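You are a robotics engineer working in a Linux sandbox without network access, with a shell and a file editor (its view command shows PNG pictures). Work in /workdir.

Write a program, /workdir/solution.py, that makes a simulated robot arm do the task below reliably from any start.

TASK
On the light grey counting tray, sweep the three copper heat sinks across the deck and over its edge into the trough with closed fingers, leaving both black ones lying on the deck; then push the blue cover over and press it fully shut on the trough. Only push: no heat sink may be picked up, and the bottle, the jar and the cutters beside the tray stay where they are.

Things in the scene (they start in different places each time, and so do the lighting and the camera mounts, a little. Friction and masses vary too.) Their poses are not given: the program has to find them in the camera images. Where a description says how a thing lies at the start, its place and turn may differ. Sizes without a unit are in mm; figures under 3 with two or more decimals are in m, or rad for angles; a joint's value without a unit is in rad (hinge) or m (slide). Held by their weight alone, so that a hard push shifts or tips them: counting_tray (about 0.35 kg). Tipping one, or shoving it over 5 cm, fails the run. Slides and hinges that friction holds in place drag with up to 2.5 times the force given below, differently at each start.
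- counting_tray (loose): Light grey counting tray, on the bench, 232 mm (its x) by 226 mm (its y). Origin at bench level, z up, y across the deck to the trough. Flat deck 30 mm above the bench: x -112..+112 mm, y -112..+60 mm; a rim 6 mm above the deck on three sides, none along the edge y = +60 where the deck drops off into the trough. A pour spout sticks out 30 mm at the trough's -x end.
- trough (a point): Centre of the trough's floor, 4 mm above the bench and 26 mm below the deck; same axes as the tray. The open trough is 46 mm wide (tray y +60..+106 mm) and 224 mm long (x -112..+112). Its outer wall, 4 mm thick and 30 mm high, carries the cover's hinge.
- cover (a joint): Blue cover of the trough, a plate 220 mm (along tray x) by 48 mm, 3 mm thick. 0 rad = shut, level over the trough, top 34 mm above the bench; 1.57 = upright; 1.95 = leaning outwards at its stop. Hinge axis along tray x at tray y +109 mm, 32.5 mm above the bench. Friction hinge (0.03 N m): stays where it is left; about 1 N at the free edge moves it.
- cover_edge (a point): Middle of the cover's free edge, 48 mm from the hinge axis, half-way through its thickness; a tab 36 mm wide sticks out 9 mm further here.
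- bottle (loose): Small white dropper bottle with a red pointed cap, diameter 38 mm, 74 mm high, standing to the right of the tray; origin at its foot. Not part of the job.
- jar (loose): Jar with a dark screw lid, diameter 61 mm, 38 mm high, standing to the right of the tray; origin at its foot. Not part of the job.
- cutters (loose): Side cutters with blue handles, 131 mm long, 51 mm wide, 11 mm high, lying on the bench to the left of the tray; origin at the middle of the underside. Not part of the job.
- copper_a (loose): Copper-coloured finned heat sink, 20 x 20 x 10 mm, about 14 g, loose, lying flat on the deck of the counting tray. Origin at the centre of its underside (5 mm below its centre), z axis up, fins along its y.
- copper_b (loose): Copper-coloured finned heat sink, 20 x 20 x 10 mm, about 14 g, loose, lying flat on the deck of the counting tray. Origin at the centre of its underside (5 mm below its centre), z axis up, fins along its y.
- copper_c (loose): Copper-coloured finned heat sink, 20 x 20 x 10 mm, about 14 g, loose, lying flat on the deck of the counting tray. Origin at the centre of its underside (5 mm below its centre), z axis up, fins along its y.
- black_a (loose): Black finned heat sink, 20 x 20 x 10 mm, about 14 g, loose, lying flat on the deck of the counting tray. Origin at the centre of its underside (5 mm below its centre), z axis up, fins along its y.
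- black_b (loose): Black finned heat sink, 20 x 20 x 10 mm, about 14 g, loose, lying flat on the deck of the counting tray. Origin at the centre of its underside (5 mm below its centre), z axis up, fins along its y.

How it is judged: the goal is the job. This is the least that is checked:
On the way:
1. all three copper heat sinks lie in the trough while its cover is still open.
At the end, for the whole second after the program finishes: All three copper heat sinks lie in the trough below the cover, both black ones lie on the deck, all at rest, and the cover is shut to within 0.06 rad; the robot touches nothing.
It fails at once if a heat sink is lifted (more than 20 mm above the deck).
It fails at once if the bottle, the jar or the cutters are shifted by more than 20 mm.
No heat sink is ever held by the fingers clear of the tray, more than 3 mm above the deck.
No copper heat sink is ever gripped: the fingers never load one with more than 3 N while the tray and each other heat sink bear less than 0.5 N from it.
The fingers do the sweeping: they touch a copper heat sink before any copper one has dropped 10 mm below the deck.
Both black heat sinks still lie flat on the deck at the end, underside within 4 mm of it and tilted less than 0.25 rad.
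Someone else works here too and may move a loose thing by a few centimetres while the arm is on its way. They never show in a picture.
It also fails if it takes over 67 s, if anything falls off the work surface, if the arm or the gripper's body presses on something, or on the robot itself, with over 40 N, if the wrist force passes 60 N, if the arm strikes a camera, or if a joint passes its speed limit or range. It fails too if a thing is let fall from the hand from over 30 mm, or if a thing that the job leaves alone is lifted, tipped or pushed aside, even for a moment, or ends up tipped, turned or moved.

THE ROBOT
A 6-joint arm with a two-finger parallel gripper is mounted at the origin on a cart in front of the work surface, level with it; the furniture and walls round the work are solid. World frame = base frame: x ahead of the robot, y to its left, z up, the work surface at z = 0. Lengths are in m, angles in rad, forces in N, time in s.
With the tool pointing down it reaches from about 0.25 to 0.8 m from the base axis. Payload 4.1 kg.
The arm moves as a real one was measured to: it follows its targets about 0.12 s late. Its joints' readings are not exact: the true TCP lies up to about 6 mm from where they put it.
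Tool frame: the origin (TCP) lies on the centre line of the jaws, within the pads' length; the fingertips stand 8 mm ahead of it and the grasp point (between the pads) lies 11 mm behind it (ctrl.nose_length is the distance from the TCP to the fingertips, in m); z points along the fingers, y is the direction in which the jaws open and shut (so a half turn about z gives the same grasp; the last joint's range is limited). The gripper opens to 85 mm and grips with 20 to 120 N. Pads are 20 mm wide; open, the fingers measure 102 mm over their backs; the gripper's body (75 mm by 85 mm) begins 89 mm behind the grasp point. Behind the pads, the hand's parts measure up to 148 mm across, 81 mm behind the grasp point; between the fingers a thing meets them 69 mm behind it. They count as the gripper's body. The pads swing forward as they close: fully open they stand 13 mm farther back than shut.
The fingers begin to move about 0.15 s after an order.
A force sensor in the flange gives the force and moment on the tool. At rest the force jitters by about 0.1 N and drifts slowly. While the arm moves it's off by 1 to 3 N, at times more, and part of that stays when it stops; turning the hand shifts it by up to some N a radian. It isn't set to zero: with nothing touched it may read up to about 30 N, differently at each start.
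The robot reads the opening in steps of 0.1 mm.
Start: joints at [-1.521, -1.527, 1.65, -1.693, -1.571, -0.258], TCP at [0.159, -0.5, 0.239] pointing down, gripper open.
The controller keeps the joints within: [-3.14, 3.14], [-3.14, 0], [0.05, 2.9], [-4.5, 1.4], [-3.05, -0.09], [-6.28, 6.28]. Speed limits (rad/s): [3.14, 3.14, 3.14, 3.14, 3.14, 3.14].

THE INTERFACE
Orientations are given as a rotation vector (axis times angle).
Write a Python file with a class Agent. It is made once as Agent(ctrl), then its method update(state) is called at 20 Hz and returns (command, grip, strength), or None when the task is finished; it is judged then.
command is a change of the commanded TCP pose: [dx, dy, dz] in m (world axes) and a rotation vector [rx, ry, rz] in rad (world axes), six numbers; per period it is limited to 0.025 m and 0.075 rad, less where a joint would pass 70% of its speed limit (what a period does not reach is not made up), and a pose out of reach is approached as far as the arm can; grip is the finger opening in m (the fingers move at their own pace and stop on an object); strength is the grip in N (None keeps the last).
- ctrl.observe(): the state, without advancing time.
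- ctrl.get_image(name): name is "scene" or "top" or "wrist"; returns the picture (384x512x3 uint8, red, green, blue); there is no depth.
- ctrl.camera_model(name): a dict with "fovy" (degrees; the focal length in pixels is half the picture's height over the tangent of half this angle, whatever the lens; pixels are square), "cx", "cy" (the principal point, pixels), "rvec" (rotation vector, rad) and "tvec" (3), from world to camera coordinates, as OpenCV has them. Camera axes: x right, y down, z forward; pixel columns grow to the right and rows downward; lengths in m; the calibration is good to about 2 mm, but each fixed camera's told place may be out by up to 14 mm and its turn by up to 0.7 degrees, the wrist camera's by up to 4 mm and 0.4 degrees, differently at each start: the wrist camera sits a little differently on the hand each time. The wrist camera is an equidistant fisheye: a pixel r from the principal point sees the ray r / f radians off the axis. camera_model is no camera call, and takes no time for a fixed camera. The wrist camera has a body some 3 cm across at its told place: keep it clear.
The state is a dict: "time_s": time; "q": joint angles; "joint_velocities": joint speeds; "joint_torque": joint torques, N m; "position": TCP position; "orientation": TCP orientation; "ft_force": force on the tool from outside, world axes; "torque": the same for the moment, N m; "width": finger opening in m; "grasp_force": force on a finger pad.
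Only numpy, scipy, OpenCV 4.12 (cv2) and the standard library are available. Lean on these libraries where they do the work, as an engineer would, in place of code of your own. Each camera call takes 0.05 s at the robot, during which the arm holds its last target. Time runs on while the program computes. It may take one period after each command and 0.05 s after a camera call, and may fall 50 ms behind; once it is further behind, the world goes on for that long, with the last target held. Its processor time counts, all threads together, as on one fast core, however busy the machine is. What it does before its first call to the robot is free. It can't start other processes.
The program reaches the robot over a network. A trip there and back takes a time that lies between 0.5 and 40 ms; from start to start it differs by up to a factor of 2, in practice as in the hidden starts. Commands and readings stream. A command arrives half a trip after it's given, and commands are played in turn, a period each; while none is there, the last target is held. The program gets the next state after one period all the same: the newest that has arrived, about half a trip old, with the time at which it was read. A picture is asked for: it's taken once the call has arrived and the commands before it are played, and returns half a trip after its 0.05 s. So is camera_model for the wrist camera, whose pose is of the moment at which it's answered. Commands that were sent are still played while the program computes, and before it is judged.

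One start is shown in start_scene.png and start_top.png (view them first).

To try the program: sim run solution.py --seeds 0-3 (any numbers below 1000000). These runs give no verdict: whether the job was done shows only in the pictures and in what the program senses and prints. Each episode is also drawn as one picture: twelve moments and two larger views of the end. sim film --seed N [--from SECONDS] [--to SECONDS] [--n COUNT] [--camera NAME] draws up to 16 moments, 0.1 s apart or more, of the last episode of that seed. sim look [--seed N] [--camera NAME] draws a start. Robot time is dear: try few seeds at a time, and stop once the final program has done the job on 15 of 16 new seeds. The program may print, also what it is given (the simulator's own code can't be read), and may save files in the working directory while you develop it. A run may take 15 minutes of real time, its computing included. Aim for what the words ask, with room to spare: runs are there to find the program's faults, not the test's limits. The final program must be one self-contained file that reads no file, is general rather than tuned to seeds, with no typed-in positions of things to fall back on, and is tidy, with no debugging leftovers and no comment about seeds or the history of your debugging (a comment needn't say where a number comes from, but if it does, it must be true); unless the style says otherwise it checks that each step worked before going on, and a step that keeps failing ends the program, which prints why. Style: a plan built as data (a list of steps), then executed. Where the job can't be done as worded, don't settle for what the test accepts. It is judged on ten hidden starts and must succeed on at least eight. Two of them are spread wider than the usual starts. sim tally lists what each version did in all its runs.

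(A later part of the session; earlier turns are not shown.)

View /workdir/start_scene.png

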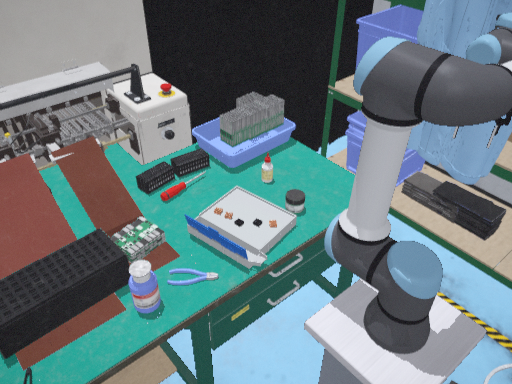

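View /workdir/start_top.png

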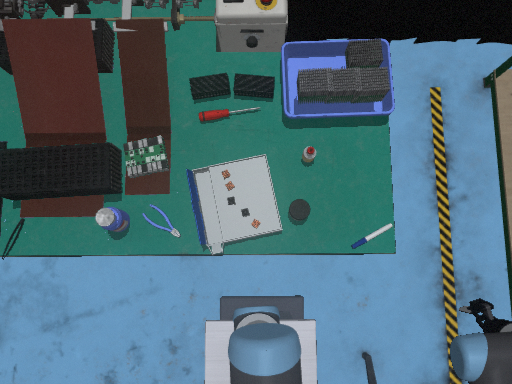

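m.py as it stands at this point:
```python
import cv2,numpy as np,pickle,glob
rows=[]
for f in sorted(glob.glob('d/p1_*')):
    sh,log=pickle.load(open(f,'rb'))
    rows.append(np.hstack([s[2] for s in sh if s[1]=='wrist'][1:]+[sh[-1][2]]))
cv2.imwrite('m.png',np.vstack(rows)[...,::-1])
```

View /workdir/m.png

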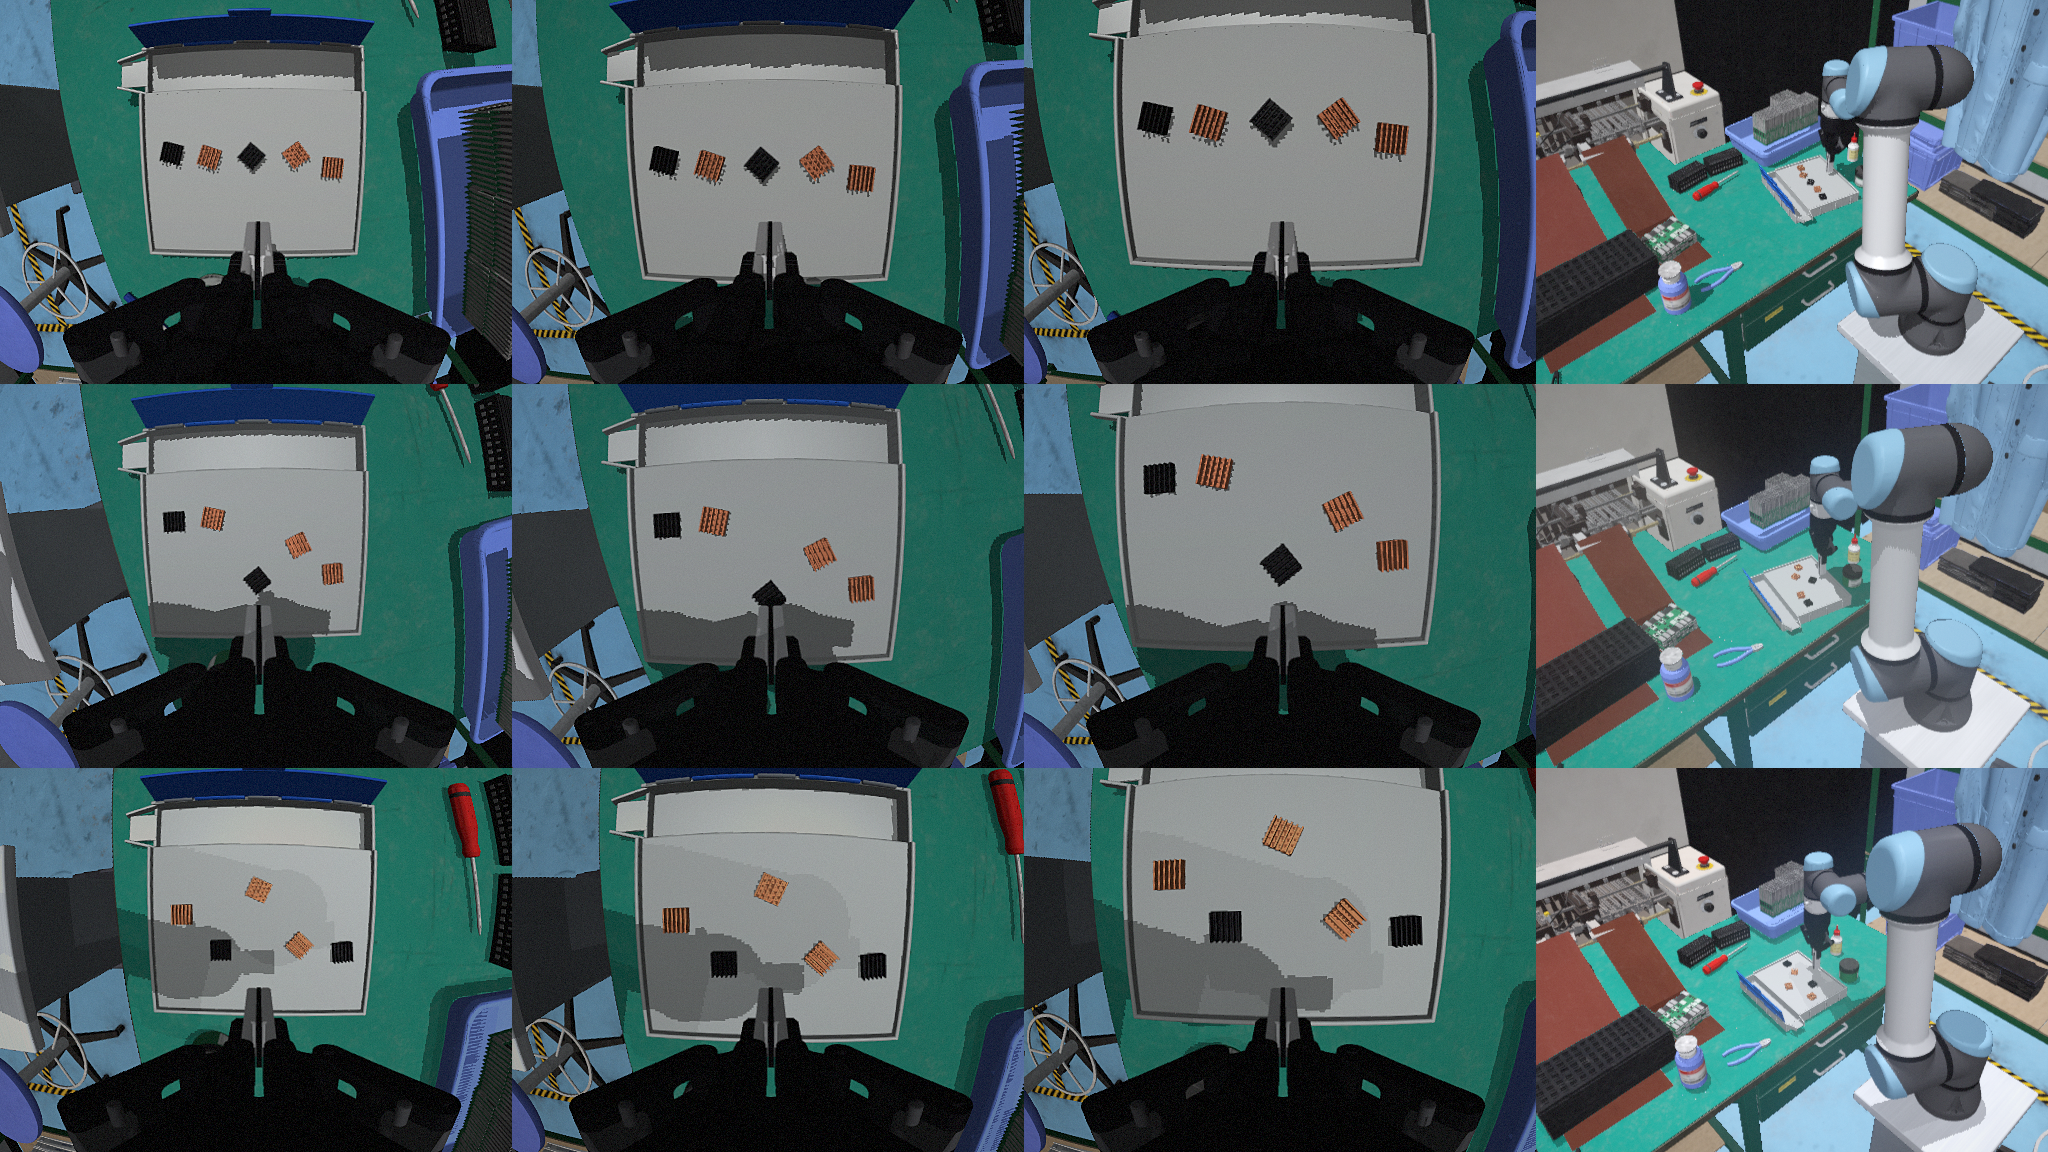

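```bash
cd /workdir; cat > m.py <<E
import cv2,numpy as np,pickle,glob
rows=[];r2=[]
for f in sorted(glob.glob('d/p1_*')):
    sh,log=pickle.load(open(f,'rb'))
    w=[s[2] for s in sh if s[1]=='wrist']
    g=lambda i:(255*(i/255.)**.6).astype('u1')
    rows.append(np.hstack([cv2.resize(g(i[205:330,218:298]),None,fx=4,fy=4,interpolation=0) for i in w[1:]]+[cv2.resize(g(w[0][205:330,130:390]),None,fx=4,fy=4,interpolation=0)]))
    r2.append(cv2.resize(w[1][0:270,105:400],None,fx=3,fy=3,interpolation=0))
cv2.imwrite('m.png',np.vstack(rows)[...,::-1])
cv2.imwrite('m2.png',np.hstack(r2[:2])[...,::-1])
E
python3 m.py
```

View /workdir/m.png

View /workdir/m2.png

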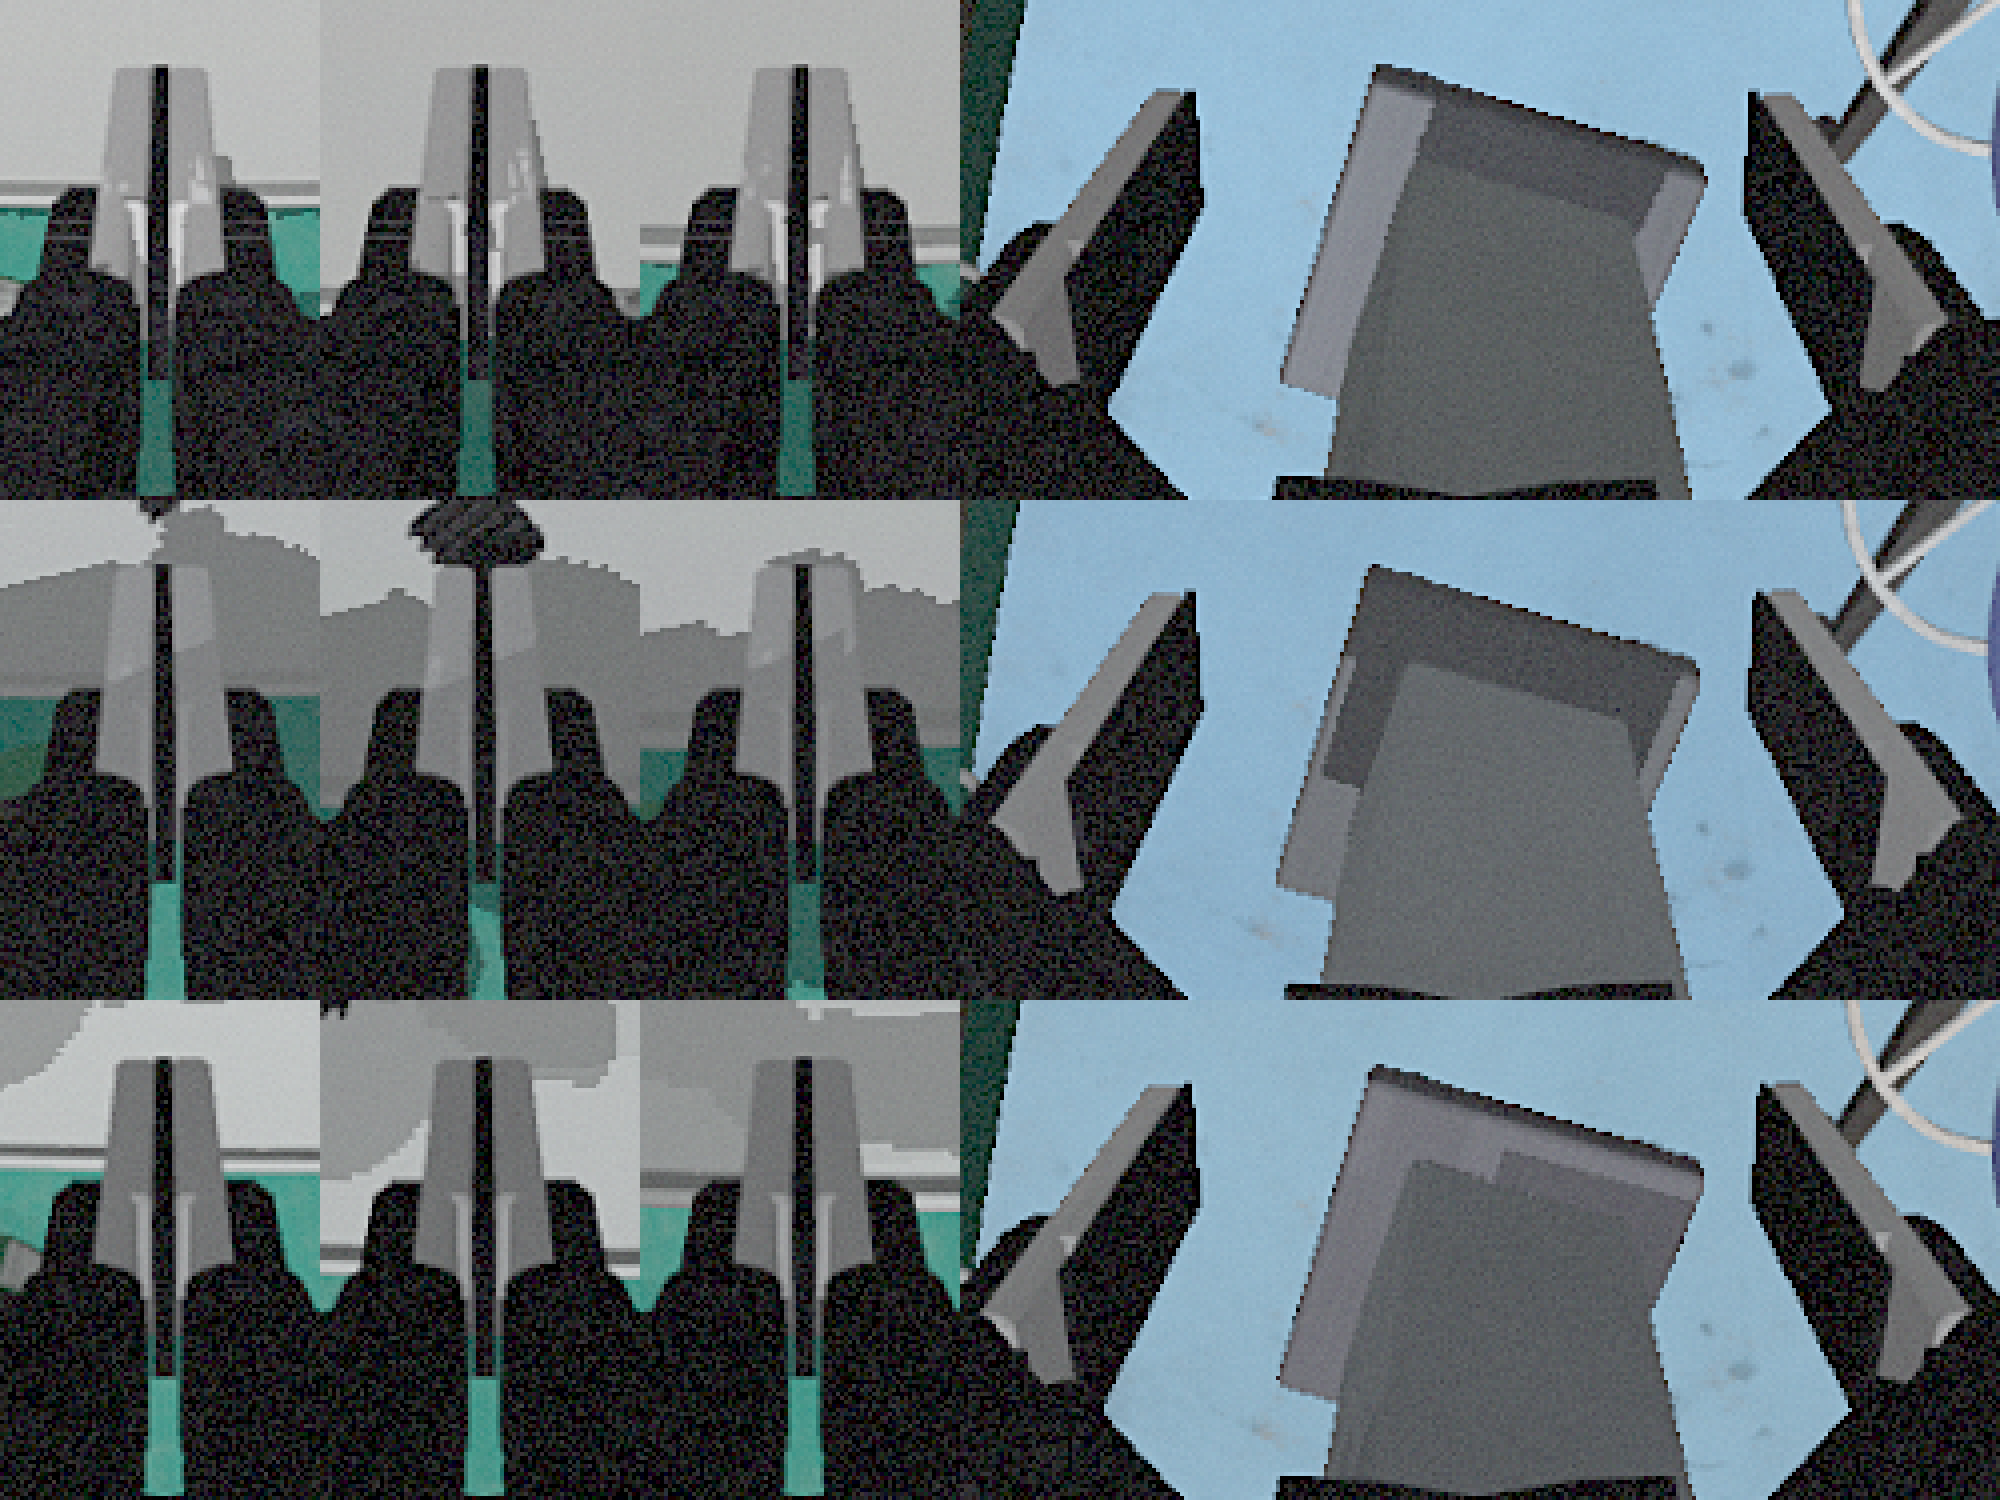

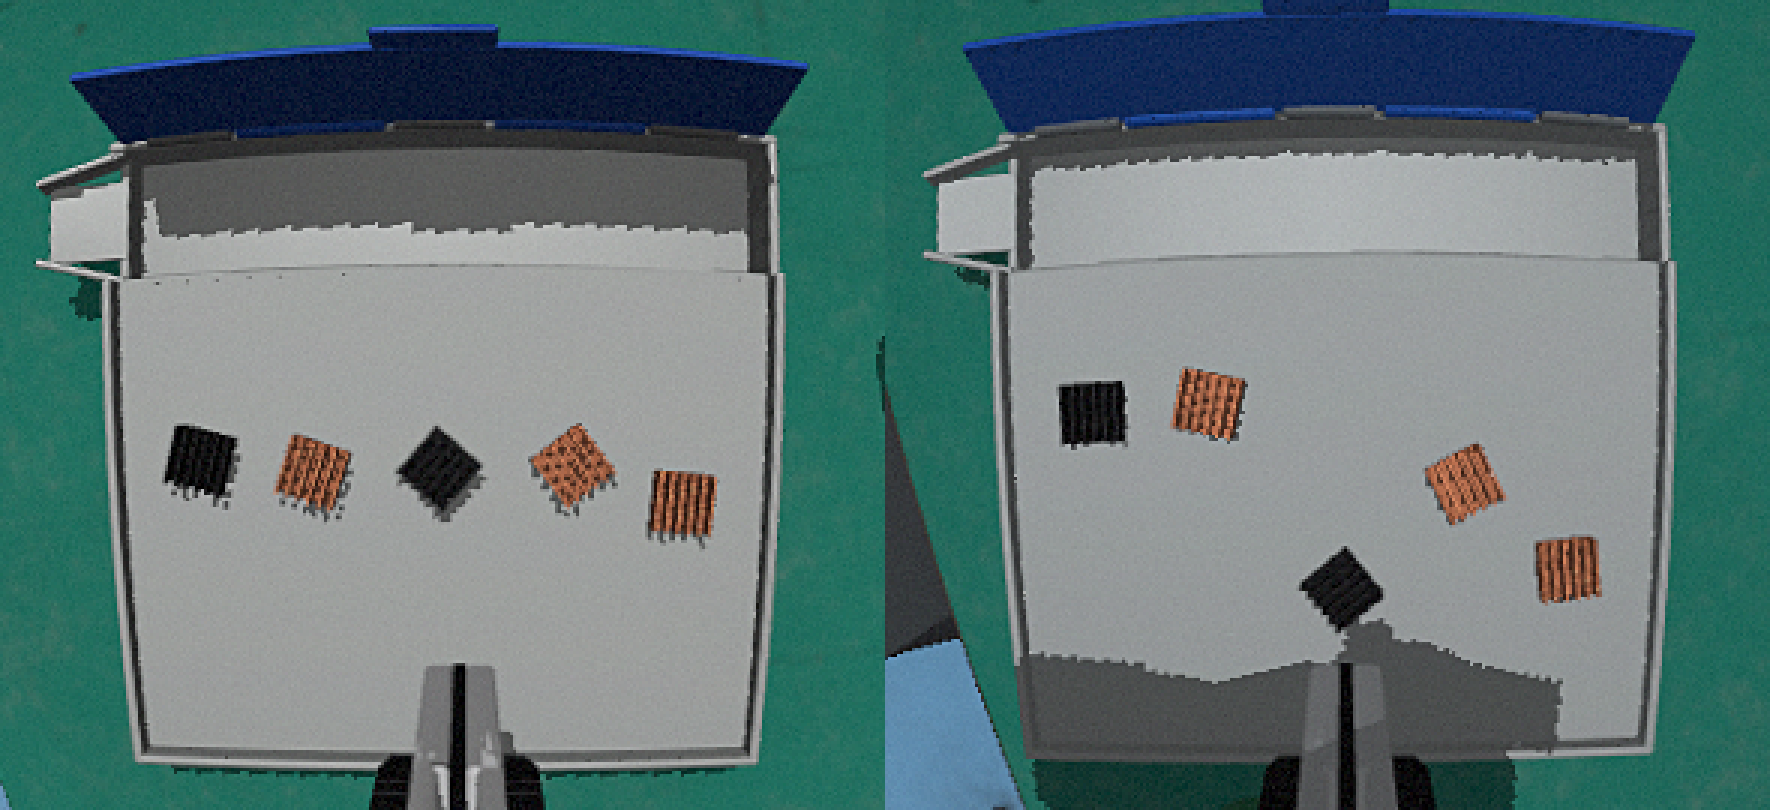

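```bash
cd /workdir; cat > solution.py <<'E'
"""Sweep the copper heat sinks of a counting tray into its trough and shut the cover.

The top camera finds the tray roughly. The wrist camera, aligned on the
fingertips that it sees, measures the tray and the heat sinks and follows each
push. The force sensor gives the height of the deck and confirms the shut cover.

Tray coordinates: x along the trough, y across the deck to the trough, heights
above the deck. A heading is measured from tray y, anticlockwise from above.
"""
from collections import namedtuple

import cv2
import numpy as np
from scipy.optimize import least_squares
from scipy.spatial.transform import Rotation

PERIOD = 0.05
TIME_LIMIT = 64.0
IMAGE_ROWS, IMAGE_COLS = 384, 512

# Tray and cover
DECK_Z = 0.030
DECK_HALF = 0.112
DECK_EDGE = 0.060
RIM_OUTER = 0.116
RIM_HEIGHT = 0.006
TROUGH_FAR = 0.106
TRAY_FAR = 0.110
HINGE_Y, HINGE_HEIGHT = 0.109, 0.0025
COVER_HALF_LENGTH, COVER_WIDTH, COVER_HALF_THICK = 0.110, 0.048, 0.0015
TAB_RADIUS = 0.057
COVER_STOP = 1.95

# Heat sinks
N_COPPER, N_BLACK = 3, 2
SINK_HALF = 0.010
SINK_HEIGHT = 0.010
SINK_RADIUS = SINK_HALF * np.sqrt(2)

# Closed fingertips: half sizes along and across the pushing direction (tool x)
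TIP_HALF_LENGTH, TIP_HALF_WIDTH = 0.010, 0.0075

# Fingertip heights above the deck, and gaps
SURVEY_HEIGHT, SURVEY_Y = 0.152, -0.055
TRAVEL_HEIGHT = 0.075
READY_HEIGHT = 0.024
PUSH_HEIGHT = 0.0035
LANDING_GAP = 0.005

Sink = namedtuple("Sink", "xy turn")
View = namedtuple("View", "copper black trough")
Leg = namedtuple("Leg", "cost sink heading length to_edge")
Step = namedtuple("Step", "name action args tries")


class StepFailed(Exception):
    """A step did not have the effect that it should."""


def rot2(angle):
    c, s = np.cos(angle), np.sin(angle)
    return np.array([[c, -s], [s, c]])


def wrap(angle, span=2 * np.pi):
    return (angle + span / 2) % span - span / 2


def axes(heading):
    """Unit vectors ahead and to the left for one heading or an array of them."""
    c, s = np.cos(heading), np.sin(heading)
    return np.stack([-s, c], -1), np.stack([-c, -s], -1)


# ---------------------------------------------------------------- geometry

class Camera:
    """A pinhole or equidistant fisheye lens with a pose in the world."""

    def __init__(self, model, fisheye):
        self.focal = IMAGE_ROWS / 2 / np.tan(np.radians(model["fovy"]) / 2)
        self.centre = np.array([model["cx"], model["cy"]])
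        self.fisheye = fisheye
        self.axes = Rotation.from_rotvec(model["rvec"]).as_matrix().T
        self.origin = -self.axes @ np.asarray(model["tvec"])

    def project(self, points):
        p = (points - self.origin) @ self.axes
        if not self.fisheye:
            return self.centre + self.focal * p[..., :2] / p[..., 2:]
        r = np.hypot(p[..., :1], p[..., 1:2]) + 1e-12
        return self.centre + self.focal * np.arctan2(r, p[..., 2:]) * p[..., :2] / r

    def rays(self, pixels):
        d = (pixels - self.centre) / self.focal
        if self.fisheye:
            r = np.hypot(d[..., :1], d[..., 1:]) + 1e-12
            d = d * np.tan(r) / r
        return np.concatenate([d, np.ones_like(d[..., :1])], -1) @ self.axes.T

    def on_plane(self, pixels, z):
        """World xy at which the pixels' rays meet the level plane at height z."""
        rays = self.rays(pixels)
        return self.origin[:2] + rays[..., :2] * (z - self.origin[2]) / rays[..., 2:]

    def sample(self, image, points):
        """The image's values at a 2-D array of world points; 0 outside the image."""
        pixels = self.project(points).astype(np.float32)
        return cv2.remap(image, pixels, None, cv2.INTER_LINEAR)


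class Tray(namedtuple("Tray", "x y yaw z")):
    """The tray's pose; z is the height of the deck as the camera sees it."""

    def to_world(self, xy, height=0.0):
        flat = np.asarray(xy) @ rot2(self.yaw).T + (self.x, self.y)
        z = np.broadcast_to(self.z + height, flat.shape[:-1])
        return np.concatenate([flat, z[..., None]], -1)

    def from_world(self, xy):
        return (xy - (self.x, self.y)) @ rot2(self.yaw)

    def from_pixels(self, camera, pixels, height):
        return self.from_world(camera.on_plane(pixels, self.z + height))


# ------------------------------------------------------------------ vision

def blue_mask(image):
    return cv2.inRange(cv2.cvtColor(image, cv2.COLOR_RGB2HSV), (102, 150, 20), (125, 255, 255)) > 0


def match_tray(image, hidden, camera, centre, reach, yaws):
    """Rough tray pose: a grey rectangle on a coloured bench, blue along one side."""
    cell, half = 0.004, 46
    hsv = cv2.cvtColor(image, cv2.COLOR_RGB2HSV)
    grey = np.where((hsv[..., 1] < 60) & (hsv[..., 2] > 40), 1.0, -1.0)
    layers = np.dstack([grey, blue_mask(image)]).astype(np.float32)
    layers[hidden] = 0
    n = int(reach / cell) + half
    ticks = np.arange(-n, n + 1) * cell
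    grid = np.stack(np.meshgrid(ticks, ticks), -1)
    plan_view = camera.sample(layers, Tray(*centre, 0.0, DECK_Z).to_world(grid))
    patch = grid[n - half:n + half + 1, n - half:n + half + 1]
    best_score, best = 0.45, None
    for yaw in yaws:
        x, y = np.moveaxis(patch @ rot2(yaw), -1, 0)
        outside = np.maximum(np.abs(x) - RIM_OUTER, np.maximum(-RIM_OUTER - y, y - TRAY_FAR))
        body = np.clip(-2 * outside / cell, -1, 1) * (np.abs(outside) < 0.024)
        cover = (np.abs(x) < COVER_HALF_LENGTH) & (np.abs(y - HINGE_Y) < 0.024)
        template = np.dstack([body, cover]).astype(np.float32)
        scores = cv2.matchTemplate(plan_view, template, cv2.TM_CCORR) / np.abs(body).sum()
        _, score, _, (col, row) = cv2.minMaxLoc(scores)
        if score > best_score:
            best_score, best = score, Tray(*(centre + grid[row + half, col + half]), yaw, DECK_Z)
    if best is None:
        raise StepFailed("the tray is not in the picture")
    return best


def fit_tray(image, hidden, camera, tray):
    """Refine the tray's pose on the outer edges of its three rims."""
    green = image[..., 1].astype(np.float32) - image[..., 0]
    green[hidden] = np.nan
    side, back = np.linspace(-0.105, 0.050, 30), np.linspace(-0.105, 0.105, 40)
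    normals = np.repeat([[-1.0, 0], [1, 0], [0, -1]], [len(side), len(side), len(back)], 0)
    marks = RIM_OUTER * normals + np.r_[side, side, back][:, None] * np.abs(normals[:, ::-1])
    for search in (0.016, 0.007):
        offsets = np.linspace(-search, search, 81)
        points = tray.to_world(marks[:, None] + offsets[:, None] * normals[:, None], RIM_HEIGHT)
        profiles = camera.sample(green, points)
        inner, outer = profiles[:, :8].mean(1), profiles[:, -8:].mean(1)
        beyond = profiles > (inner + np.maximum(0.35 * (outer - inner), 10))[:, None]
        good = (outer - inner > 15) & np.isfinite(profiles).all(1)
        if min(good[(normals == n).all(1)].sum() for n in np.unique(normals, axis=0)) < 5:
            raise StepFailed("a rim of the tray is not visible")
        first = len(offsets) - 1 - np.argmin(beyond[:, ::-1], 1)
        pixels = camera.project(points[np.arange(len(marks)), first][good])

        def misses(pose):
            xy = Tray(*pose).from_pixels(camera, pixels, RIM_HEIGHT)
            return (xy * normals[good]).sum(1) - RIM_OUTER

        fit = least_squares(misses, tray, loss="cauchy", f_scale=0.001, x_scale=[1, 1, 10, 3])
        tray = Tray(*fit.x)
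    if np.median(np.abs(fit.fun)) > 0.0012 or abs(tray.z - DECK_Z) > 0.018:
        raise StepFailed("the rims do not fit the tray's shape")
    return tray


def find_fingertip(image, expected):
    """Pixel of the far end of the dark seam between the closed pads."""
    grey = image.mean(2)
    col, row = np.rint(expected).astype(int)
    cols = np.arange(col - 16, col + 17)
    profile = grey[row + 20:row + 32, cols].mean(0)
    darkest = int(np.argmin(np.convolve(profile, np.ones(3), "valid")[4:-4])) + 5
    near = slice(darkest - 4, darkest + 5)
    weight = np.maximum(min(profile[darkest - 5], profile[darkest + 5]) - profile[near], 0)
    if weight.max() < 10:
        raise StepFailed("the seam between the fingers is not visible")
    u = np.average(cols[near], weights=weight)
    col = int(round(u))
    rows = np.arange(row + 26, row - 20, -1)
    flank = np.minimum(grey[rows, col - 6], grey[rows, col + 6])
    ended = grey[rows, col - 1:col + 2].mean(1) > 0.7 * flank
    if ended[0] or not ended.any():
        raise StepFailed("the fingertips are not visible")
    return np.array([u, rows[np.argmax(ended)] + 0.5])


def hand_mask(tip):
    """Pixels that the closed hand covers, given the fingertip's pixel."""
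    half = np.array([(13, 0), (17, 28), (31, 28), (36, 52), (70, 52), (200, 100), (200, 200)])
    outline = np.vstack([half, half[::-1] * (-1, 1)]) + tip
    mask = np.zeros((IMAGE_ROWS, IMAGE_COLS), np.uint8)
    return cv2.fillPoly(mask, [np.rint(outline).astype(np.int32)], 1) > 0


def blobs(mask, camera, tray):
    """The mask's regions as (tray points at a heat sink's mid-height, area)."""
    count, labels, stats, _ = cv2.connectedComponentsWithStats(mask)
    for label in range(1, count):
        if stats[label, cv2.CC_STAT_AREA] >= 30:
            pixels = cv2.findNonZero((labels == label).astype(np.uint8))[:, 0]
            points = tray.from_pixels(camera, pixels, SINK_HEIGHT / 2).astype(np.float32)
            yield points, cv2.contourArea(cv2.convexHull(points * 1000)) * 1e-6


def squares(points, area):
    """The heat sinks that make up a region; touching ones are split."""
    count = int(area / 0.00048 + 0.35)
    if not 1 <= count <= 3:
        return []
    labels = np.zeros(len(points), int)
    if count > 1:
        stop = (cv2.TERM_CRITERIA_MAX_ITER, 20, 0)
        labels = cv2.kmeans(points * 1000, count, None, stop, 3, cv2.KMEANS_PP_CENTERS)[1].ravel()
    boxes = [cv2.minAreaRect(points[labels == i] * 1000) for i in range(count)]
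    return [Sink(np.array(centre) / 1000, np.radians(turn))
            for centre, size, turn in boxes if 14 < min(size) and max(size) < 32]


def find_sinks(image, hidden, camera, tray):
    """Copper and black heat sinks on the deck, and places of copper in the trough."""
    def region(y0, y1, half, height):
        corners = np.array([(-half, y0), (half, y0), (half, y1), (-half, y1), (-half, y0)])
        outline = np.vstack([np.linspace(a, b, 12) for a, b in zip(corners, corners[1:])])
        pixels = np.rint(camera.project(tray.to_world(outline, height))).astype(np.int32)
        return (cv2.fillPoly(np.zeros(hidden.shape, np.uint8), [pixels], 1) > 0) & ~hidden

    def tidy(mask):
        kernel = np.ones((3, 3), np.uint8)
        closed = cv2.morphologyEx(mask.astype(np.uint8), cv2.MORPH_CLOSE, kernel, iterations=2)
        return cv2.morphologyEx(closed, cv2.MORPH_OPEN, kernel)

    red, green, blue = cv2.split(image.astype(np.float32))
    copper_mask = tidy((red > 1.35 * blue + 10) & (red > 1.15 * green + 5)
                       & region(-DECK_HALF, TROUGH_FAR, DECK_HALF, RIM_HEIGHT))
    copper, trough = [], []
    for points, area in blobs(copper_mask, camera, tray):
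        if points[:, 1].mean() > DECK_EDGE + 0.001:
            trough.append(points.mean(0))
        else:
            copper += squares(points, area)

    deck = region(-DECK_HALF + 0.001, DECK_EDGE, DECK_HALF - 0.001, 0.0)
    deck &= cv2.dilate(copper_mask, np.ones((5, 5), np.uint8)) == 0
    brightness = cv2.blur((red + green + blue) / 3, (3, 3))
    lit = np.percentile(brightness[deck], 90)
    black = []
    for share in (0.30, 0.23, 0.38, 0.46):
        dark = cv2.morphologyEx(((brightness < share * lit) & deck).astype(np.uint8),
                                cv2.MORPH_OPEN, np.ones((3, 3), np.uint8))
        found = [s for blob in blobs(tidy(dark), camera, tray) for s in squares(*blob)]
        if len(black) < len(found) <= N_BLACK:
            black = found
        if len(black) == N_BLACK:
            break
    return View(copper, black, trough)


def cover_angle(image, hidden, camera, tray):
    """The hinge angle at which the cover's outline best matches the blue pixels."""
    blue = blue_mask(image) & ~hidden
    xs = np.linspace(-COVER_HALF_LENGTH, COVER_HALF_LENGTH, 12)
    radii = np.repeat([0.0, COVER_WIDTH], len(xs))
    angles, scores = np.arange(0, COVER_STOP + 0.01, 0.05), []
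    for angle in angles:
        xy = np.c_[np.r_[xs, xs[::-1]], HINGE_Y - radii * np.cos(angle)]
        pixels = camera.project(tray.to_world(xy, HINGE_HEIGHT + radii * np.sin(angle)))
        plate = cv2.fillPoly(np.zeros(blue.shape, np.uint8), [np.rint(pixels).astype(np.int32)], 1)
        scores.append(2 * np.count_nonzero(plate & blue) - np.count_nonzero(plate))
    if max(scores) <= 0:
        raise StepFailed("the cover is not visible")
    return angles[np.argmax(scores)]


# ---------------------------------------------------------------- planning

def sink_distance(points, sinks):
    """Signed distance from each point to the nearest of the heat sinks."""
    nearest = np.ones(points.shape[:-1])
    for sink in sinks:
        d = np.abs((points - sink.xy) @ rot2(sink.turn)) - SINK_HALF
        gap = np.linalg.norm(np.maximum(d, 0), axis=-1) + np.minimum(d.max(-1), 0)
        nearest = np.minimum(nearest, gap)
    return nearest


def rim_distance(points):
    return np.minimum(DECK_HALF - np.abs(points[..., 0]), points[..., 1] + DECK_HALF)


def contact(turn, heading):
    """How to meet a heat sink so that a push along the heading squares it.

    The rearmost corner sticks to the fingers and the heat sink pivots on it.
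    Returns the corner's distance behind the centre, the fingers' offset to the
    left that keeps the corner on their face, and their drift to the left that
    keeps the heat sink's centre on its line while it pivots.
    """
    skew = wrap(turn - heading, np.pi / 2)
    behind = SINK_RADIUS * np.cos(np.pi / 4 - np.abs(skew))
    aside = SINK_RADIUS * np.sin(np.pi / 4 - np.abs(skew))
    side = np.sign(skew)
    return behind, side * np.minimum(aside - 0.005, 0), side * (SINK_HALF - aside)


def crowding(gap, wanted):
    """Cost of a gap: none if as wide as wanted, steep as it closes."""
    return (np.maximum(wanted - gap, 0) / 0.004) ** 2 + np.maximum(0.002 - gap, 0) / 0.0003


def leg_costs(start, turn, heading, length, view, others):
    """Costs of straight pushes (arrays); infinite where the fingers cannot land."""
    ahead, left = axes(heading)
    behind, offset, _ = contact(turn, heading)
    tip = start - (behind + LANDING_GAP + TIP_HALF_LENGTH)[:, None] * ahead + offset[:, None] * left
    along, across = np.meshgrid(np.linspace(-1, 1, 5), np.linspace(-1, 1, 3))
    footprint = (tip[:, None] + TIP_HALF_LENGTH * along.reshape(-1, 1) * ahead[:, None]
                 + TIP_HALF_WIDTH * across.reshape(-1, 1) * left[:, None])
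    landing = np.minimum(sink_distance(footprint, view.black + others), rim_distance(footprint)).min(1)
    path = start[:, None] + np.linspace(0.005, length, 16, axis=1)[..., None] * ahead[:, None]
    cost = (1.5 + 5 * length + crowding(landing, 0.007)
            + crowding(sink_distance(path, view.black).min(1) - SINK_RADIUS, 0.010)
            + crowding(sink_distance(path, others).min(1) - SINK_RADIUS, 0.005)
            + crowding(rim_distance(path).min(1) - SINK_RADIUS, 0.006)
            + 0.6 * np.abs(wrap(turn - heading, np.pi / 2)))
    return np.where(landing > 0.002, cost, np.inf)


def plan_leg(view):
    """First push of the cheapest route of up to three pushes into the trough."""
    exits = np.radians(np.arange(-40, 41, 5))
    shifts = np.array([(h, d) for h in np.radians(np.arange(-120, 121, 15))
                       for d in (0.015, 0.025, 0.035, 0.050, 0.070)])
    best = Leg(np.inf, None, 0.0, 0.0, False)
    for sink in view.copper:
        others = [s for s in view.copper if s is not sink]
        xy, turn, spent, first = sink.xy[None], np.array([sink.turn]), np.zeros(1), None
        for _ in range(3):
            i, heading = np.repeat(np.arange(len(xy)), len(exits)), np.tile(exits, len(xy))
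            length = (DECK_EDGE + SINK_HALF - xy[i, 1]) / np.cos(heading)
            cost = spent[i] + leg_costs(xy[i], turn[i], heading, length, view, others) + 3 * heading ** 2
            drop_x = xy[i, 0] - length * np.sin(heading)
            for place in view.trough:
                cost += 0.4 * crowding(np.abs(drop_x - place[0]) - 2 * SINK_HALF, 0.010)
            k = np.argmin(cost)
            if cost[k] < best.cost:
                push = (heading[k], length[k], True) if first is None else (*first[i[k]], False)
                best = Leg(cost[k], sink, *push)

            i, shift = np.repeat(np.arange(len(xy)), len(shifts)), np.tile(shifts, (len(xy), 1))
            cost = spent[i] + 1.5 + leg_costs(xy[i], turn[i], *shift.T, view, others)
            end = xy[i] + shift[:, 1:] * axes(shift[:, 0])[0]
            cost[end[:, 1] > DECK_EDGE - SINK_RADIUS] = np.inf
            keep = np.argsort(cost)[:50]
            keep = keep[cost[keep] + 1.5 < best.cost]
            if not len(keep):
                break
            first = shift[keep] if first is None else first[i[keep]]
            xy, turn, spent = end[keep], shift[keep, 0], cost[keep]
    if best.sink is None:
        raise StepFailed("the fingers have no room behind any copper heat sink")
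    return best


def cover_path(angles):
    """Fingertip (y, height) that holds the cover at each angle, pushing at its tab.

    Past upright the tab's end leans on the fingers' side; below upright their
    lower edge bears on the cover, a little nearer the hinge as it comes down.
    """
    radius = np.interp(angles, [0, np.pi / 2], [0.042, 0.047])
    reach = np.where(angles > np.pi / 2, TAB_RADIUS, radius)
    y = HINGE_Y - reach * np.cos(angles) + COVER_HALF_THICK * np.sin(angles) + TIP_HALF_LENGTH
    return np.c_[y, HINGE_HEIGHT + radius * np.sin(angles) + COVER_HALF_THICK * np.cos(angles)]


# ------------------------------------------------------------------- robot

class Agent:
    """Executes the plan. Methods that move are generators of one command per period."""

    def __init__(self, ctrl):
        self.ctrl = ctrl
        self.state = ctrl.observe()
        self.target = np.array(self.state["position"], float)
        hand = self.hand_axes()
        self.yaw = np.arctan2(hand[1, 0], hand[0, 0])
        self.wrist = Camera(ctrl.camera_model("wrist"), fisheye=True)
        self.mount_axes = hand.T @ self.wrist.axes
        self.mount_origin = hand.T @ (self.wrist.origin - self.target)
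        self.hidden = None
        self.tray = None
        self.view = None
        self.cover = None
        self.felt_deck_z = None
        self.plan = [
            Step("find the tray", self.find_tray, (), 3),
            Step("align the wrist camera on the closed fingers", self.align_camera, (), 3),
            *[Step(f"sweep copper heat sink {n}", self.sweep_until, (n,), 4)
              for n in range(1, N_COPPER + 1)],
            Step("shut the cover", self.shut_cover, (), 3),
        ]
        self.commands = self.execute()

    def update(self, state):
        self.state = state
        if state["time_s"] > TIME_LIMIT:
            print("Stopped: out of time.")
            return None
        command = next(self.commands, None)
        return None if command is None else (command, 0.0, 20.0)

    def execute(self):
        for step in self.plan:
            for attempt in range(1, step.tries + 1):
                try:
                    yield from step.action(*step.args)
                    break
                except StepFailed as reason:
                    print(f"{step.name}: try {attempt} failed: {reason}")
                    self.view = None
                    yield from self.rise()
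            else:
                print(f"Stopped: could not {step.name}.")
                return
        print("Done: copper in the trough, black on the deck, cover shut.")

    # Motion

    def hand_axes(self):
        return Rotation.from_rotvec(self.state["orientation"]).as_matrix()

    def force(self):
        return np.array(self.state["ft_force"], float)

    def command(self, position, yaw):
        change = np.r_[position - self.target, 0.0, 0.0, yaw - self.yaw]
        self.target, self.yaw = np.array(position), yaw
        return change

    def wait(self, periods):
        for _ in range(periods):
            yield np.zeros(6)

    def settle(self):
        for _ in range(20):
            yield np.zeros(6)
            if np.linalg.norm(self.state["position"] - self.target) < 0.0003:
                return
        self.target = np.array(self.state["position"], float)

    def move(self, points, speed, yaw=None, force_limit=np.inf):
        """Ease through TCP points at a mean speed; fail if the force changes too much."""
        points = np.vstack([self.target, points])
        run = np.r_[0, np.cumsum(np.linalg.norm(np.diff(points, axis=0), axis=1))]
        start_yaw, turn = self.yaw, 0.0 if yaw is None else yaw - self.yaw
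        duration = max(run[-1] / speed, abs(turn) / 0.9, np.sqrt(run[-1] / 0.25), PERIOD)
        periods, rest = int(np.ceil(duration / PERIOD)), self.force()
        for share in (1 - np.cos(np.pi * np.arange(1, periods + 1) / periods)) / 2:
            if np.linalg.norm(self.force() - rest) > force_limit:
                raise StepFailed("the fingers met something on their way")
            position = np.array([np.interp(share * run[-1], run, c) for c in points.T])
            yield self.command(position, start_yaw + share * turn)

    def deck_z(self):
        return self.tray.z if self.felt_deck_z is None else self.felt_deck_z

    def tcp(self, xy, height):
        """TCP position that puts the fingertips at a tray point and height."""
        return np.r_[self.tray.to_world(xy)[:2], self.deck_z() + height + self.ctrl.nose_length]

    def tip_xy(self):
        return self.tray.from_world(self.target[:2])

    def hand_yaw(self, heading):
        return wrap(self.tray.yaw) + np.pi / 2 + heading

    def rise(self, height=TRAVEL_HEIGHT):
        if self.tray is not None and self.target[2] < self.tcp((0, 0), height)[2]:
            yield from self.move(self.tcp(self.tip_xy(), height), 0.15)
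        yield np.zeros(6)

    def press_down(self, depth, force):
        """Creep down until the force builds up; return the fingertips' z at first touch."""
        yield from self.settle()
        yield from self.wait(2)
        rest, floor, touch_z = self.force()[2], self.target[2] - depth, None
        while self.target[2] > floor:
            yield self.command(self.target - (0, 0, 0.0004), self.yaw)
            load = self.force()[2] - rest
            if load < 2.0:
                touch_z = self.state["position"][2] - self.ctrl.nose_length
            if load > force and touch_z is not None:
                return touch_z
        raise StepFailed("the fingers felt nothing below them")

    # Looking

    def place_camera(self):
        hand = self.hand_axes()
        self.wrist.axes = hand @ self.mount_axes
        self.wrist.origin = self.state["position"] + hand @ self.mount_origin

    def picture(self):
        yield from self.settle()
        self.place_camera()
        return self.ctrl.get_image("wrist")

    def look(self):
        image = yield from self.picture()
        return find_sinks(image, self.hidden, self.wrist, self.tray)

    def hover(self):
        yield from self.move(self.tcp((0, SURVEY_Y), SURVEY_HEIGHT), 0.22, self.hand_yaw(0.0))

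    def survey(self):
        """From above, measure the tray, the cover and every heat sink."""
        for _ in range(3):
            yield from self.hover()
            image = yield from self.picture()
            before = np.array(self.tray[:2])
            rough = match_tray(image, self.hidden, self.wrist, before, 0.08,
                               self.tray.yaw + np.radians(np.arange(-24, 25, 3)))
            if np.linalg.norm(rough[:2] - before) < 0.018:
                break
            self.tray = rough
        self.tray = fit_tray(image, self.hidden, self.wrist, rough)
        self.cover = cover_angle(image, self.hidden, self.wrist, self.tray)
        self.view = find_sinks(image, self.hidden, self.wrist, self.tray)
        if len(self.view.black) != N_BLACK:
            raise StepFailed(f"{len(self.view.black)} black heat sinks seen on the deck")

    # Steps

    def find_tray(self):
        yield np.zeros(6)
        camera = Camera(self.ctrl.camera_model("top"), fisheye=False)
        image = self.ctrl.get_image("top")
        self.tray = match_tray(image, np.zeros(image.shape[:2], bool), camera,
                               camera.on_plane(camera.centre, DECK_Z), 0.30,
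                               np.radians(np.arange(-180, 180, 5)))

    def align_camera(self):
        """Shift the camera's mount so that the fingertips project where they are seen."""
        yield from self.hover()
        image = yield from self.picture()
        if self.state["width"] > 0.002:
            raise StepFailed("the fingers are not closed")
        hand = self.hand_axes()
        tip = self.state["position"] + hand @ (TIP_HALF_LENGTH, 0, self.ctrl.nose_length)
        pixel = find_fingertip(image, self.wrist.project(tip))
        ray = self.wrist.rays(pixel)
        sight = tip - self.wrist.origin
        self.mount_origin += hand.T @ (sight - ray * (sight @ ray) / (ray @ ray))
        self.hidden = hand_mask(pixel)

    def sweep_until(self, count):
        """Push until `count` copper heat sinks have left the deck for the trough."""
        if self.view is None:
            yield from self.survey()
        for _ in range(5):
            if len(self.view.copper) <= N_COPPER - count:
                break
            leg = plan_leg(self.view)
            sink = yield from self.land_behind(leg)
            yield from self.push(leg, sink)
            yield from self.rise(READY_HEIGHT)
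            yield from self.survey()
        if len(self.view.copper) > N_COPPER - count or len(self.view.trough) < count:
            raise StepFailed(f"{len(self.view.copper)} copper heat sinks seen on the deck "
                             f"and {len(self.view.trough)} in the trough")

    def check_view(self, view, expected, tolerance):
        """The pushed heat sink in a close view; fails if things are not where they were."""
        sink = min(view.copper, key=lambda s: np.linalg.norm(s.xy - expected), default=None)
        if sink is None or np.linalg.norm(sink.xy - expected) > tolerance:
            raise StepFailed("the copper heat sink is not where it should be")
        known = np.array([s.xy for s in self.view.copper + self.view.black])
        for other in view.copper + view.black:
            if other is not sink and np.linalg.norm(known - other.xy, axis=1).min() > 0.007:
                raise StepFailed("a heat sink has moved")
        return sink

    def land_behind(self, leg):
        """Bring the fingertips down behind the heat sink, just clear of the deck."""
        ahead, left = axes(leg.heading)

        def spot(sink):
            behind, offset, _ = contact(sink.turn, leg.heading)
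            return sink.xy - (behind + LANDING_GAP + TIP_HALF_LENGTH) * ahead + offset * left

        yield from self.move(self.tcp(spot(leg.sink), READY_HEIGHT), 0.18, self.hand_yaw(leg.heading), 20.0)
        sink = self.check_view((yield from self.look()), leg.sink.xy, 0.006)
        if self.felt_deck_z is None:
            yield from self.move(self.tcp(spot(sink), 0.008), 0.04, force_limit=6.0)
            felt = yield from self.press_down(0.017, 2.5)
            if felt - self.tray.z > 0.007:
                raise StepFailed("the fingers landed on something above the deck")
            self.felt_deck_z = felt
            yield from self.move(self.tcp(spot(sink), PUSH_HEIGHT), 0.04)
        else:
            yield from self.move(self.tcp(spot(sink), PUSH_HEIGHT), 0.035, force_limit=6.0)
        return self.check_view((yield from self.look()), sink.xy, 0.005)

    def push(self, leg, sink):
        """Push in short strokes, and centre the fingers on the heat sink between them."""
        ahead, left = axes(leg.heading)
        frame = np.array([ahead, left])
        origin = sink.xy

        def at(along, across):
            return self.tcp(origin + along * ahead + across * left, PUSH_HEIGHT)

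        for _ in range(10):
            along, across = frame @ (sink.xy - origin)
            remaining = leg.length - along
            if remaining < 0.003:
                return
            behind, offset, drift = contact(sink.turn, leg.heading)
            touch = along - behind - TIP_HALF_LENGTH
            tip_along, tip_across = frame @ (self.tip_xy() - origin)
            if abs(across + offset - tip_across) > 0.002:
                back = min(tip_along, touch - 0.002)
                yield from self.move(at(back, tip_across), 0.04, force_limit=8.0)
                tip_across = across + offset
                yield from self.move(at(back, tip_across), 0.04, force_limit=8.0)

            stroke = 0.020 if abs(drift) > 0.002 else 0.035
            last = remaining < stroke + (0.018 if leg.to_edge else 0.005)
            if last:
                stroke = remaining + (0.004 if leg.to_edge else 0.0)
            pivot = min(stroke, 0.018)
            steer = np.clip(-across, -0.12 * stroke, 0.12 * stroke)
            rear = along - SINK_HALF - TIP_HALF_LENGTH
            yield from self.move([at(max(touch, tip_along), tip_across),
                                  at(rear + pivot, tip_across + drift + steer * pivot / stroke),
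                                  at(rear + stroke, tip_across + drift + steer)], 0.045, force_limit=8.0)
            if last:
                yield from self.settle()
                yield from self.move(at(rear + stroke - 0.003, tip_across + drift + steer), 0.04)
                return
            sink = self.check_view((yield from self.look()), sink.xy + stroke * ahead, 0.012)
        raise StepFailed("the heat sink does not advance")

    def shut_cover(self):
        """Swing the cover over from outside, press it down and look at the result."""
        if self.view is None:
            yield from self.survey()
        start = COVER_STOP if self.cover > 1.2 else self.cover + 0.4
        path = cover_path(np.linspace(start, 0.2, 40))
        outside = path[0, 0] + (0.009 if start > np.pi / 2 else 0.0)
        yield from self.move(self.tcp((0, outside), TRAVEL_HEIGHT), 0.18, self.hand_yaw(0.0), 20.0)
        yield from self.move(self.tcp((0, outside), path[0, 1]), 0.05, force_limit=6.0)
        yield from self.move([self.tcp((0, y), height) for y, height in path], 0.04, force_limit=12.0)
        y, shut_height = cover_path(np.zeros(1))[0]
        yield from self.move(self.tcp((0, y), path[-1, 1] - 0.003), 0.02, force_limit=12.0)
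        yield from self.press_down(0.012, 6.0)
        gap = self.state["position"][2] - self.tcp((0, y), shut_height)[2]
        yield from self.rise(READY_HEIGHT)
        yield from self.survey()
        if gap > 0.002 or self.cover > 0.35:
            raise StepFailed(f"the cover stands open ({1000 * gap:.1f} mm by touch)")
        if self.view.copper:
            raise StepFailed("a copper heat sink lies on the deck")
E
cat > off.py <<'E'
import pickle,glob,time,numpy as np,cv2
from solution import *
np.set_printoptions(precision=4,suppress=True)
for f in sorted(glob.glob('d/p1_*')):
    sh,log=pickle.load(open(f,'rb'))
    cam=Camera(sh[0][3],False);t=time.process_time()
    tr=match_tray(sh[0][2],np.zeros((384,512),bool),cam,cam.on_plane(cam.centre,DECK_Z),.3,np.radians(np.arange(-180,180,5)))
    print(np.array(tr),time.process_time()-t)
    for tag,n,im,m,st,p in sh:
        if not tag.startswith('hover'):continue
        cam=Camera(m,True);H=Rotation.from_rotvec(st['orientation']).as_matrix()
        e=cam.project(st['position']+H@[.01,0,.008]);px=find_fingertip(im,e);hid=hand_mask(px)
        t=time.process_time()
        r=match_tray(im,hid,cam,np.array(tr[:2]),.08,tr.yaw+np.radians(np.arange(-24,25,3)));t1=time.process_time()
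        T=fit_tray(im,hid,cam,r);t2=time.process_time();v=find_sinks(im,hid,cam,T);t3=time.process_time()
        print(tag,e,px,np.array(r),np.array(T),t1-t,t2-t1,t3-t2)
        print('  ',[(np.round(s.xy*1000,1).tolist(),round(np.degrees(s.turn))) for s in v.copper],[(np.round(s.xy*1000,1).tolist(),round(np.degrees(s.turn))) for s in v.black],v.trough)
        if tag=='hover':t=time.process_time();print(cover_angle(im,hid,cam,T),plan_leg(v),time.process_time()-t)
E
python3 off.py
```

```text
[ 0.5744 -0.1194 -0.1745  0.03  ] 0.48030874200000007
hover [255.882  216.2409] [257.266 220.5  ] [ 0.5664 -0.1274 -0.2269  0.03  ] [ 0.5666 -0.1262 -0.2098  0.0333] 0.057475117999999936 0.015815694000000047 0.015167232999999891
   [([43.9, -6.4], 37), ([-43.4, -8.5], 71), ([81.7, -18.5], 85)] [([-81.8, -3.3], 75), ([-0.5, -7.7], 48)] []
1.85 Leg(cost=np.float64(1.9709114666529288), sink=Sink(xy=array([ 0.0817, -0.0185]), turn=np.float64(1.4902377011908172)), heading=np.float64(-0.08726646259971647), length=np.float64(0.08880809159430873), to_edge=True) 0.01606850000000004
Traceback (most recent call last):
  File "/workdir/off.py", line 15, in <module>
    T=fit_tray(im,hid,cam,r);t2=time.process_time();v=find_sinks(im,hid,cam,T);t3=time.process_time()
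  File "/workdir/solution.py", line 176, in fit_tray
    raise StepFailed("a rim of the tray is not visible")
solution.StepFailed: a rim of the tray is not visible
```

```bash
cd /workdir; sed -i 's/T=fit_tray(im,hid,cam,r);/T=fit_tray(im,hid,cam,r) if tag=="hover" else T;/' off.py; python3 off.py
```

```text
[ 0.5744 -0.1194 -0.1745  0.03  ] 0.45304291900000004
hover [255.882  216.2409] [257.266 220.5  ] [ 0.5664 -0.1274 -0.2269  0.03  ] [ 0.5666 -0.1262 -0.2098  0.0333] 0.05062776499999999 0.015335335000000061 0.013523732000000122
   [([43.9, -6.4], 37), ([-43.4, -8.5], 71), ([81.7, -18.5], 85)] [([-81.8, -3.3], 75), ([-0.5, -7.7], 48)] []
1.85 Leg(cost=np.float64(1.9709114666529288), sink=Sink(xy=array([ 0.0817, -0.0185]), turn=np.float64(1.4902377011908172)), heading=np.float64(-0.08726646259971647), length=np.float64(0.08880809159430873), to_edge=True) 0.014603386000000107
hover2 [255.8769 216.239 ] [257.2638 220.5   ] [ 0.5704 -0.1274 -0.2269  0.03  ] [ 0.5666 -0.1262 -0.2098  0.0333] 0.05431737599999997 1.3766000000137169e-05 0.014330602999999886
   [([44.1, -6.2], 38), ([-43.5, -8.0], 70), ([81.8, -18.2], 86)] [([-81.9, -3.1], 74), ([-0.6, -7.5], 49)] []
hover3 [255.8856 216.2527] [257.2615 220.5   ] [ 0.5704 -0.1314 -0.2269  0.03  ] [ 0.5666 -0.1262 -0.2098  0.0333] 0.0529744459999999 1.020799999995603e-05 0.013748964000000141
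   [([44.2, -5.6], 38), ([-43.4, -7.7], 71), ([81.9, -17.8], 86)] [([-1.1, -6.9], 49), ([-82.2, -3.1], 75)] []
[ 0.5152 -0.0257 -0.2618  0.03  ] 0.45017273700000016
hover [255.9054 216.2449] [258.3022 220.5   ] [ 0.5072 -0.0297 -0.2618  0.03  ] [ 0.5079 -0.0308 -0.2399  0.0345] 0.051035683999999915 0.013550284999999995 0.014017095000000257
   [([-41.1, 10.8], 78), ([43.6, -16.9], 27), ([80.0, -46.6], 7)] [([-80.3, 9.3], 88), ([2.6, -53.0], 39)] []
1.9500000000000002 Leg(cost=np.float64(1.8947570948540517), sink=Sink(xy=array([-0.0411,  0.0108]), turn=np.float64(1.3589141652037564)), heading=np.float64(-0.08726646259971647), length=np.float64(0.05942827379503883), to_edge=True) 0.014207832999999948
hover2 [255.8978 216.2352] [258.2519 220.5   ] [ 0.5072 -0.0297 -0.2618  0.03  ] [ 0.5079 -0.0308 -0.2399  0.0345] 0.05221497399999997 1.2566000000102662e-05 0.02197039500000031
   [([-40.7, 11.2], 78), ([44.3, -16.7], 27), ([80.8, -46.3], 6)] [([-80.0, 9.4], 90), ([3.2, -52.6], 39)] []
hover3 [255.8941 216.2344] [258.3115 220.5   ] [ 0.5072 -0.0337 -0.2094  0.03  ] [ 0.5079 -0.0308 -0.2399  0.0345] 0.05248508499999982 1.1634000000260158e-05 0.014773930000000046
   [([-40.6, 11.7], 78), ([44.5, -16.3], 27), ([80.8, -45.9], 6)] [([-80.1, 9.7], 1), ([2.9, -52.2], 39)] []
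[ 0.5068  0.0306 -0.0873  0.03  ] 0.501037712
hover [255.8939 216.2365] [258.2972 218.5   ] [ 0.5108  0.0306 -0.0873  0.03  ] [ 0.512   0.033  -0.0626  0.0362] 0.05504314300000024 0.015298204999999676 0.010917359000000015
   [([-3.3, 13.9], 66), ([-80.1, -10.4], 89), ([38.4, -40.8], 47)] [([-40.7, -46.2], 1), ([82.8, -46.1], 5)] []
1.8 Leg(cost=np.float64(1.9102152805918202), sink=Sink(xy=array([-0.0801, -0.0104]), turn=np.float64(1.556879845360633)), heading=np.float64(0.0), length=np.float64(0.08037307834625243), to_edge=True) 0.017834655999999782
hover2 [255.8865 216.2318] [258.3153 218.5   ] [ 0.5148  0.0306 -0.0873  0.03  ] [ 0.512   0.033  -0.0626  0.0362] 0.05371341900000015 1.277399999999318e-05 0.010376726000000058
   [([-2.9, 14.4], 68), ([-80.1, -10.3], 89), ([38.9, -40.6], 47)] [([-40.2, -45.5], 1), ([84.1, -45.4], 5)] []
hover3 [255.9017 216.2454] [258.2993 218.5   ] [ 0.5108  0.0266 -0.0873  0.03  ] [ 0.512   0.033  -0.0626  0.0362] 0.05305044800000003 1.4326999999703105e-05 0.011900461000000195
   [([-3.0, 15.1], 67), ([-79.8, -9.5], 90), ([39.2, -39.6], 48)] [([-40.3, -45.8], 90), ([83.9, -45.4], 7)] []
```

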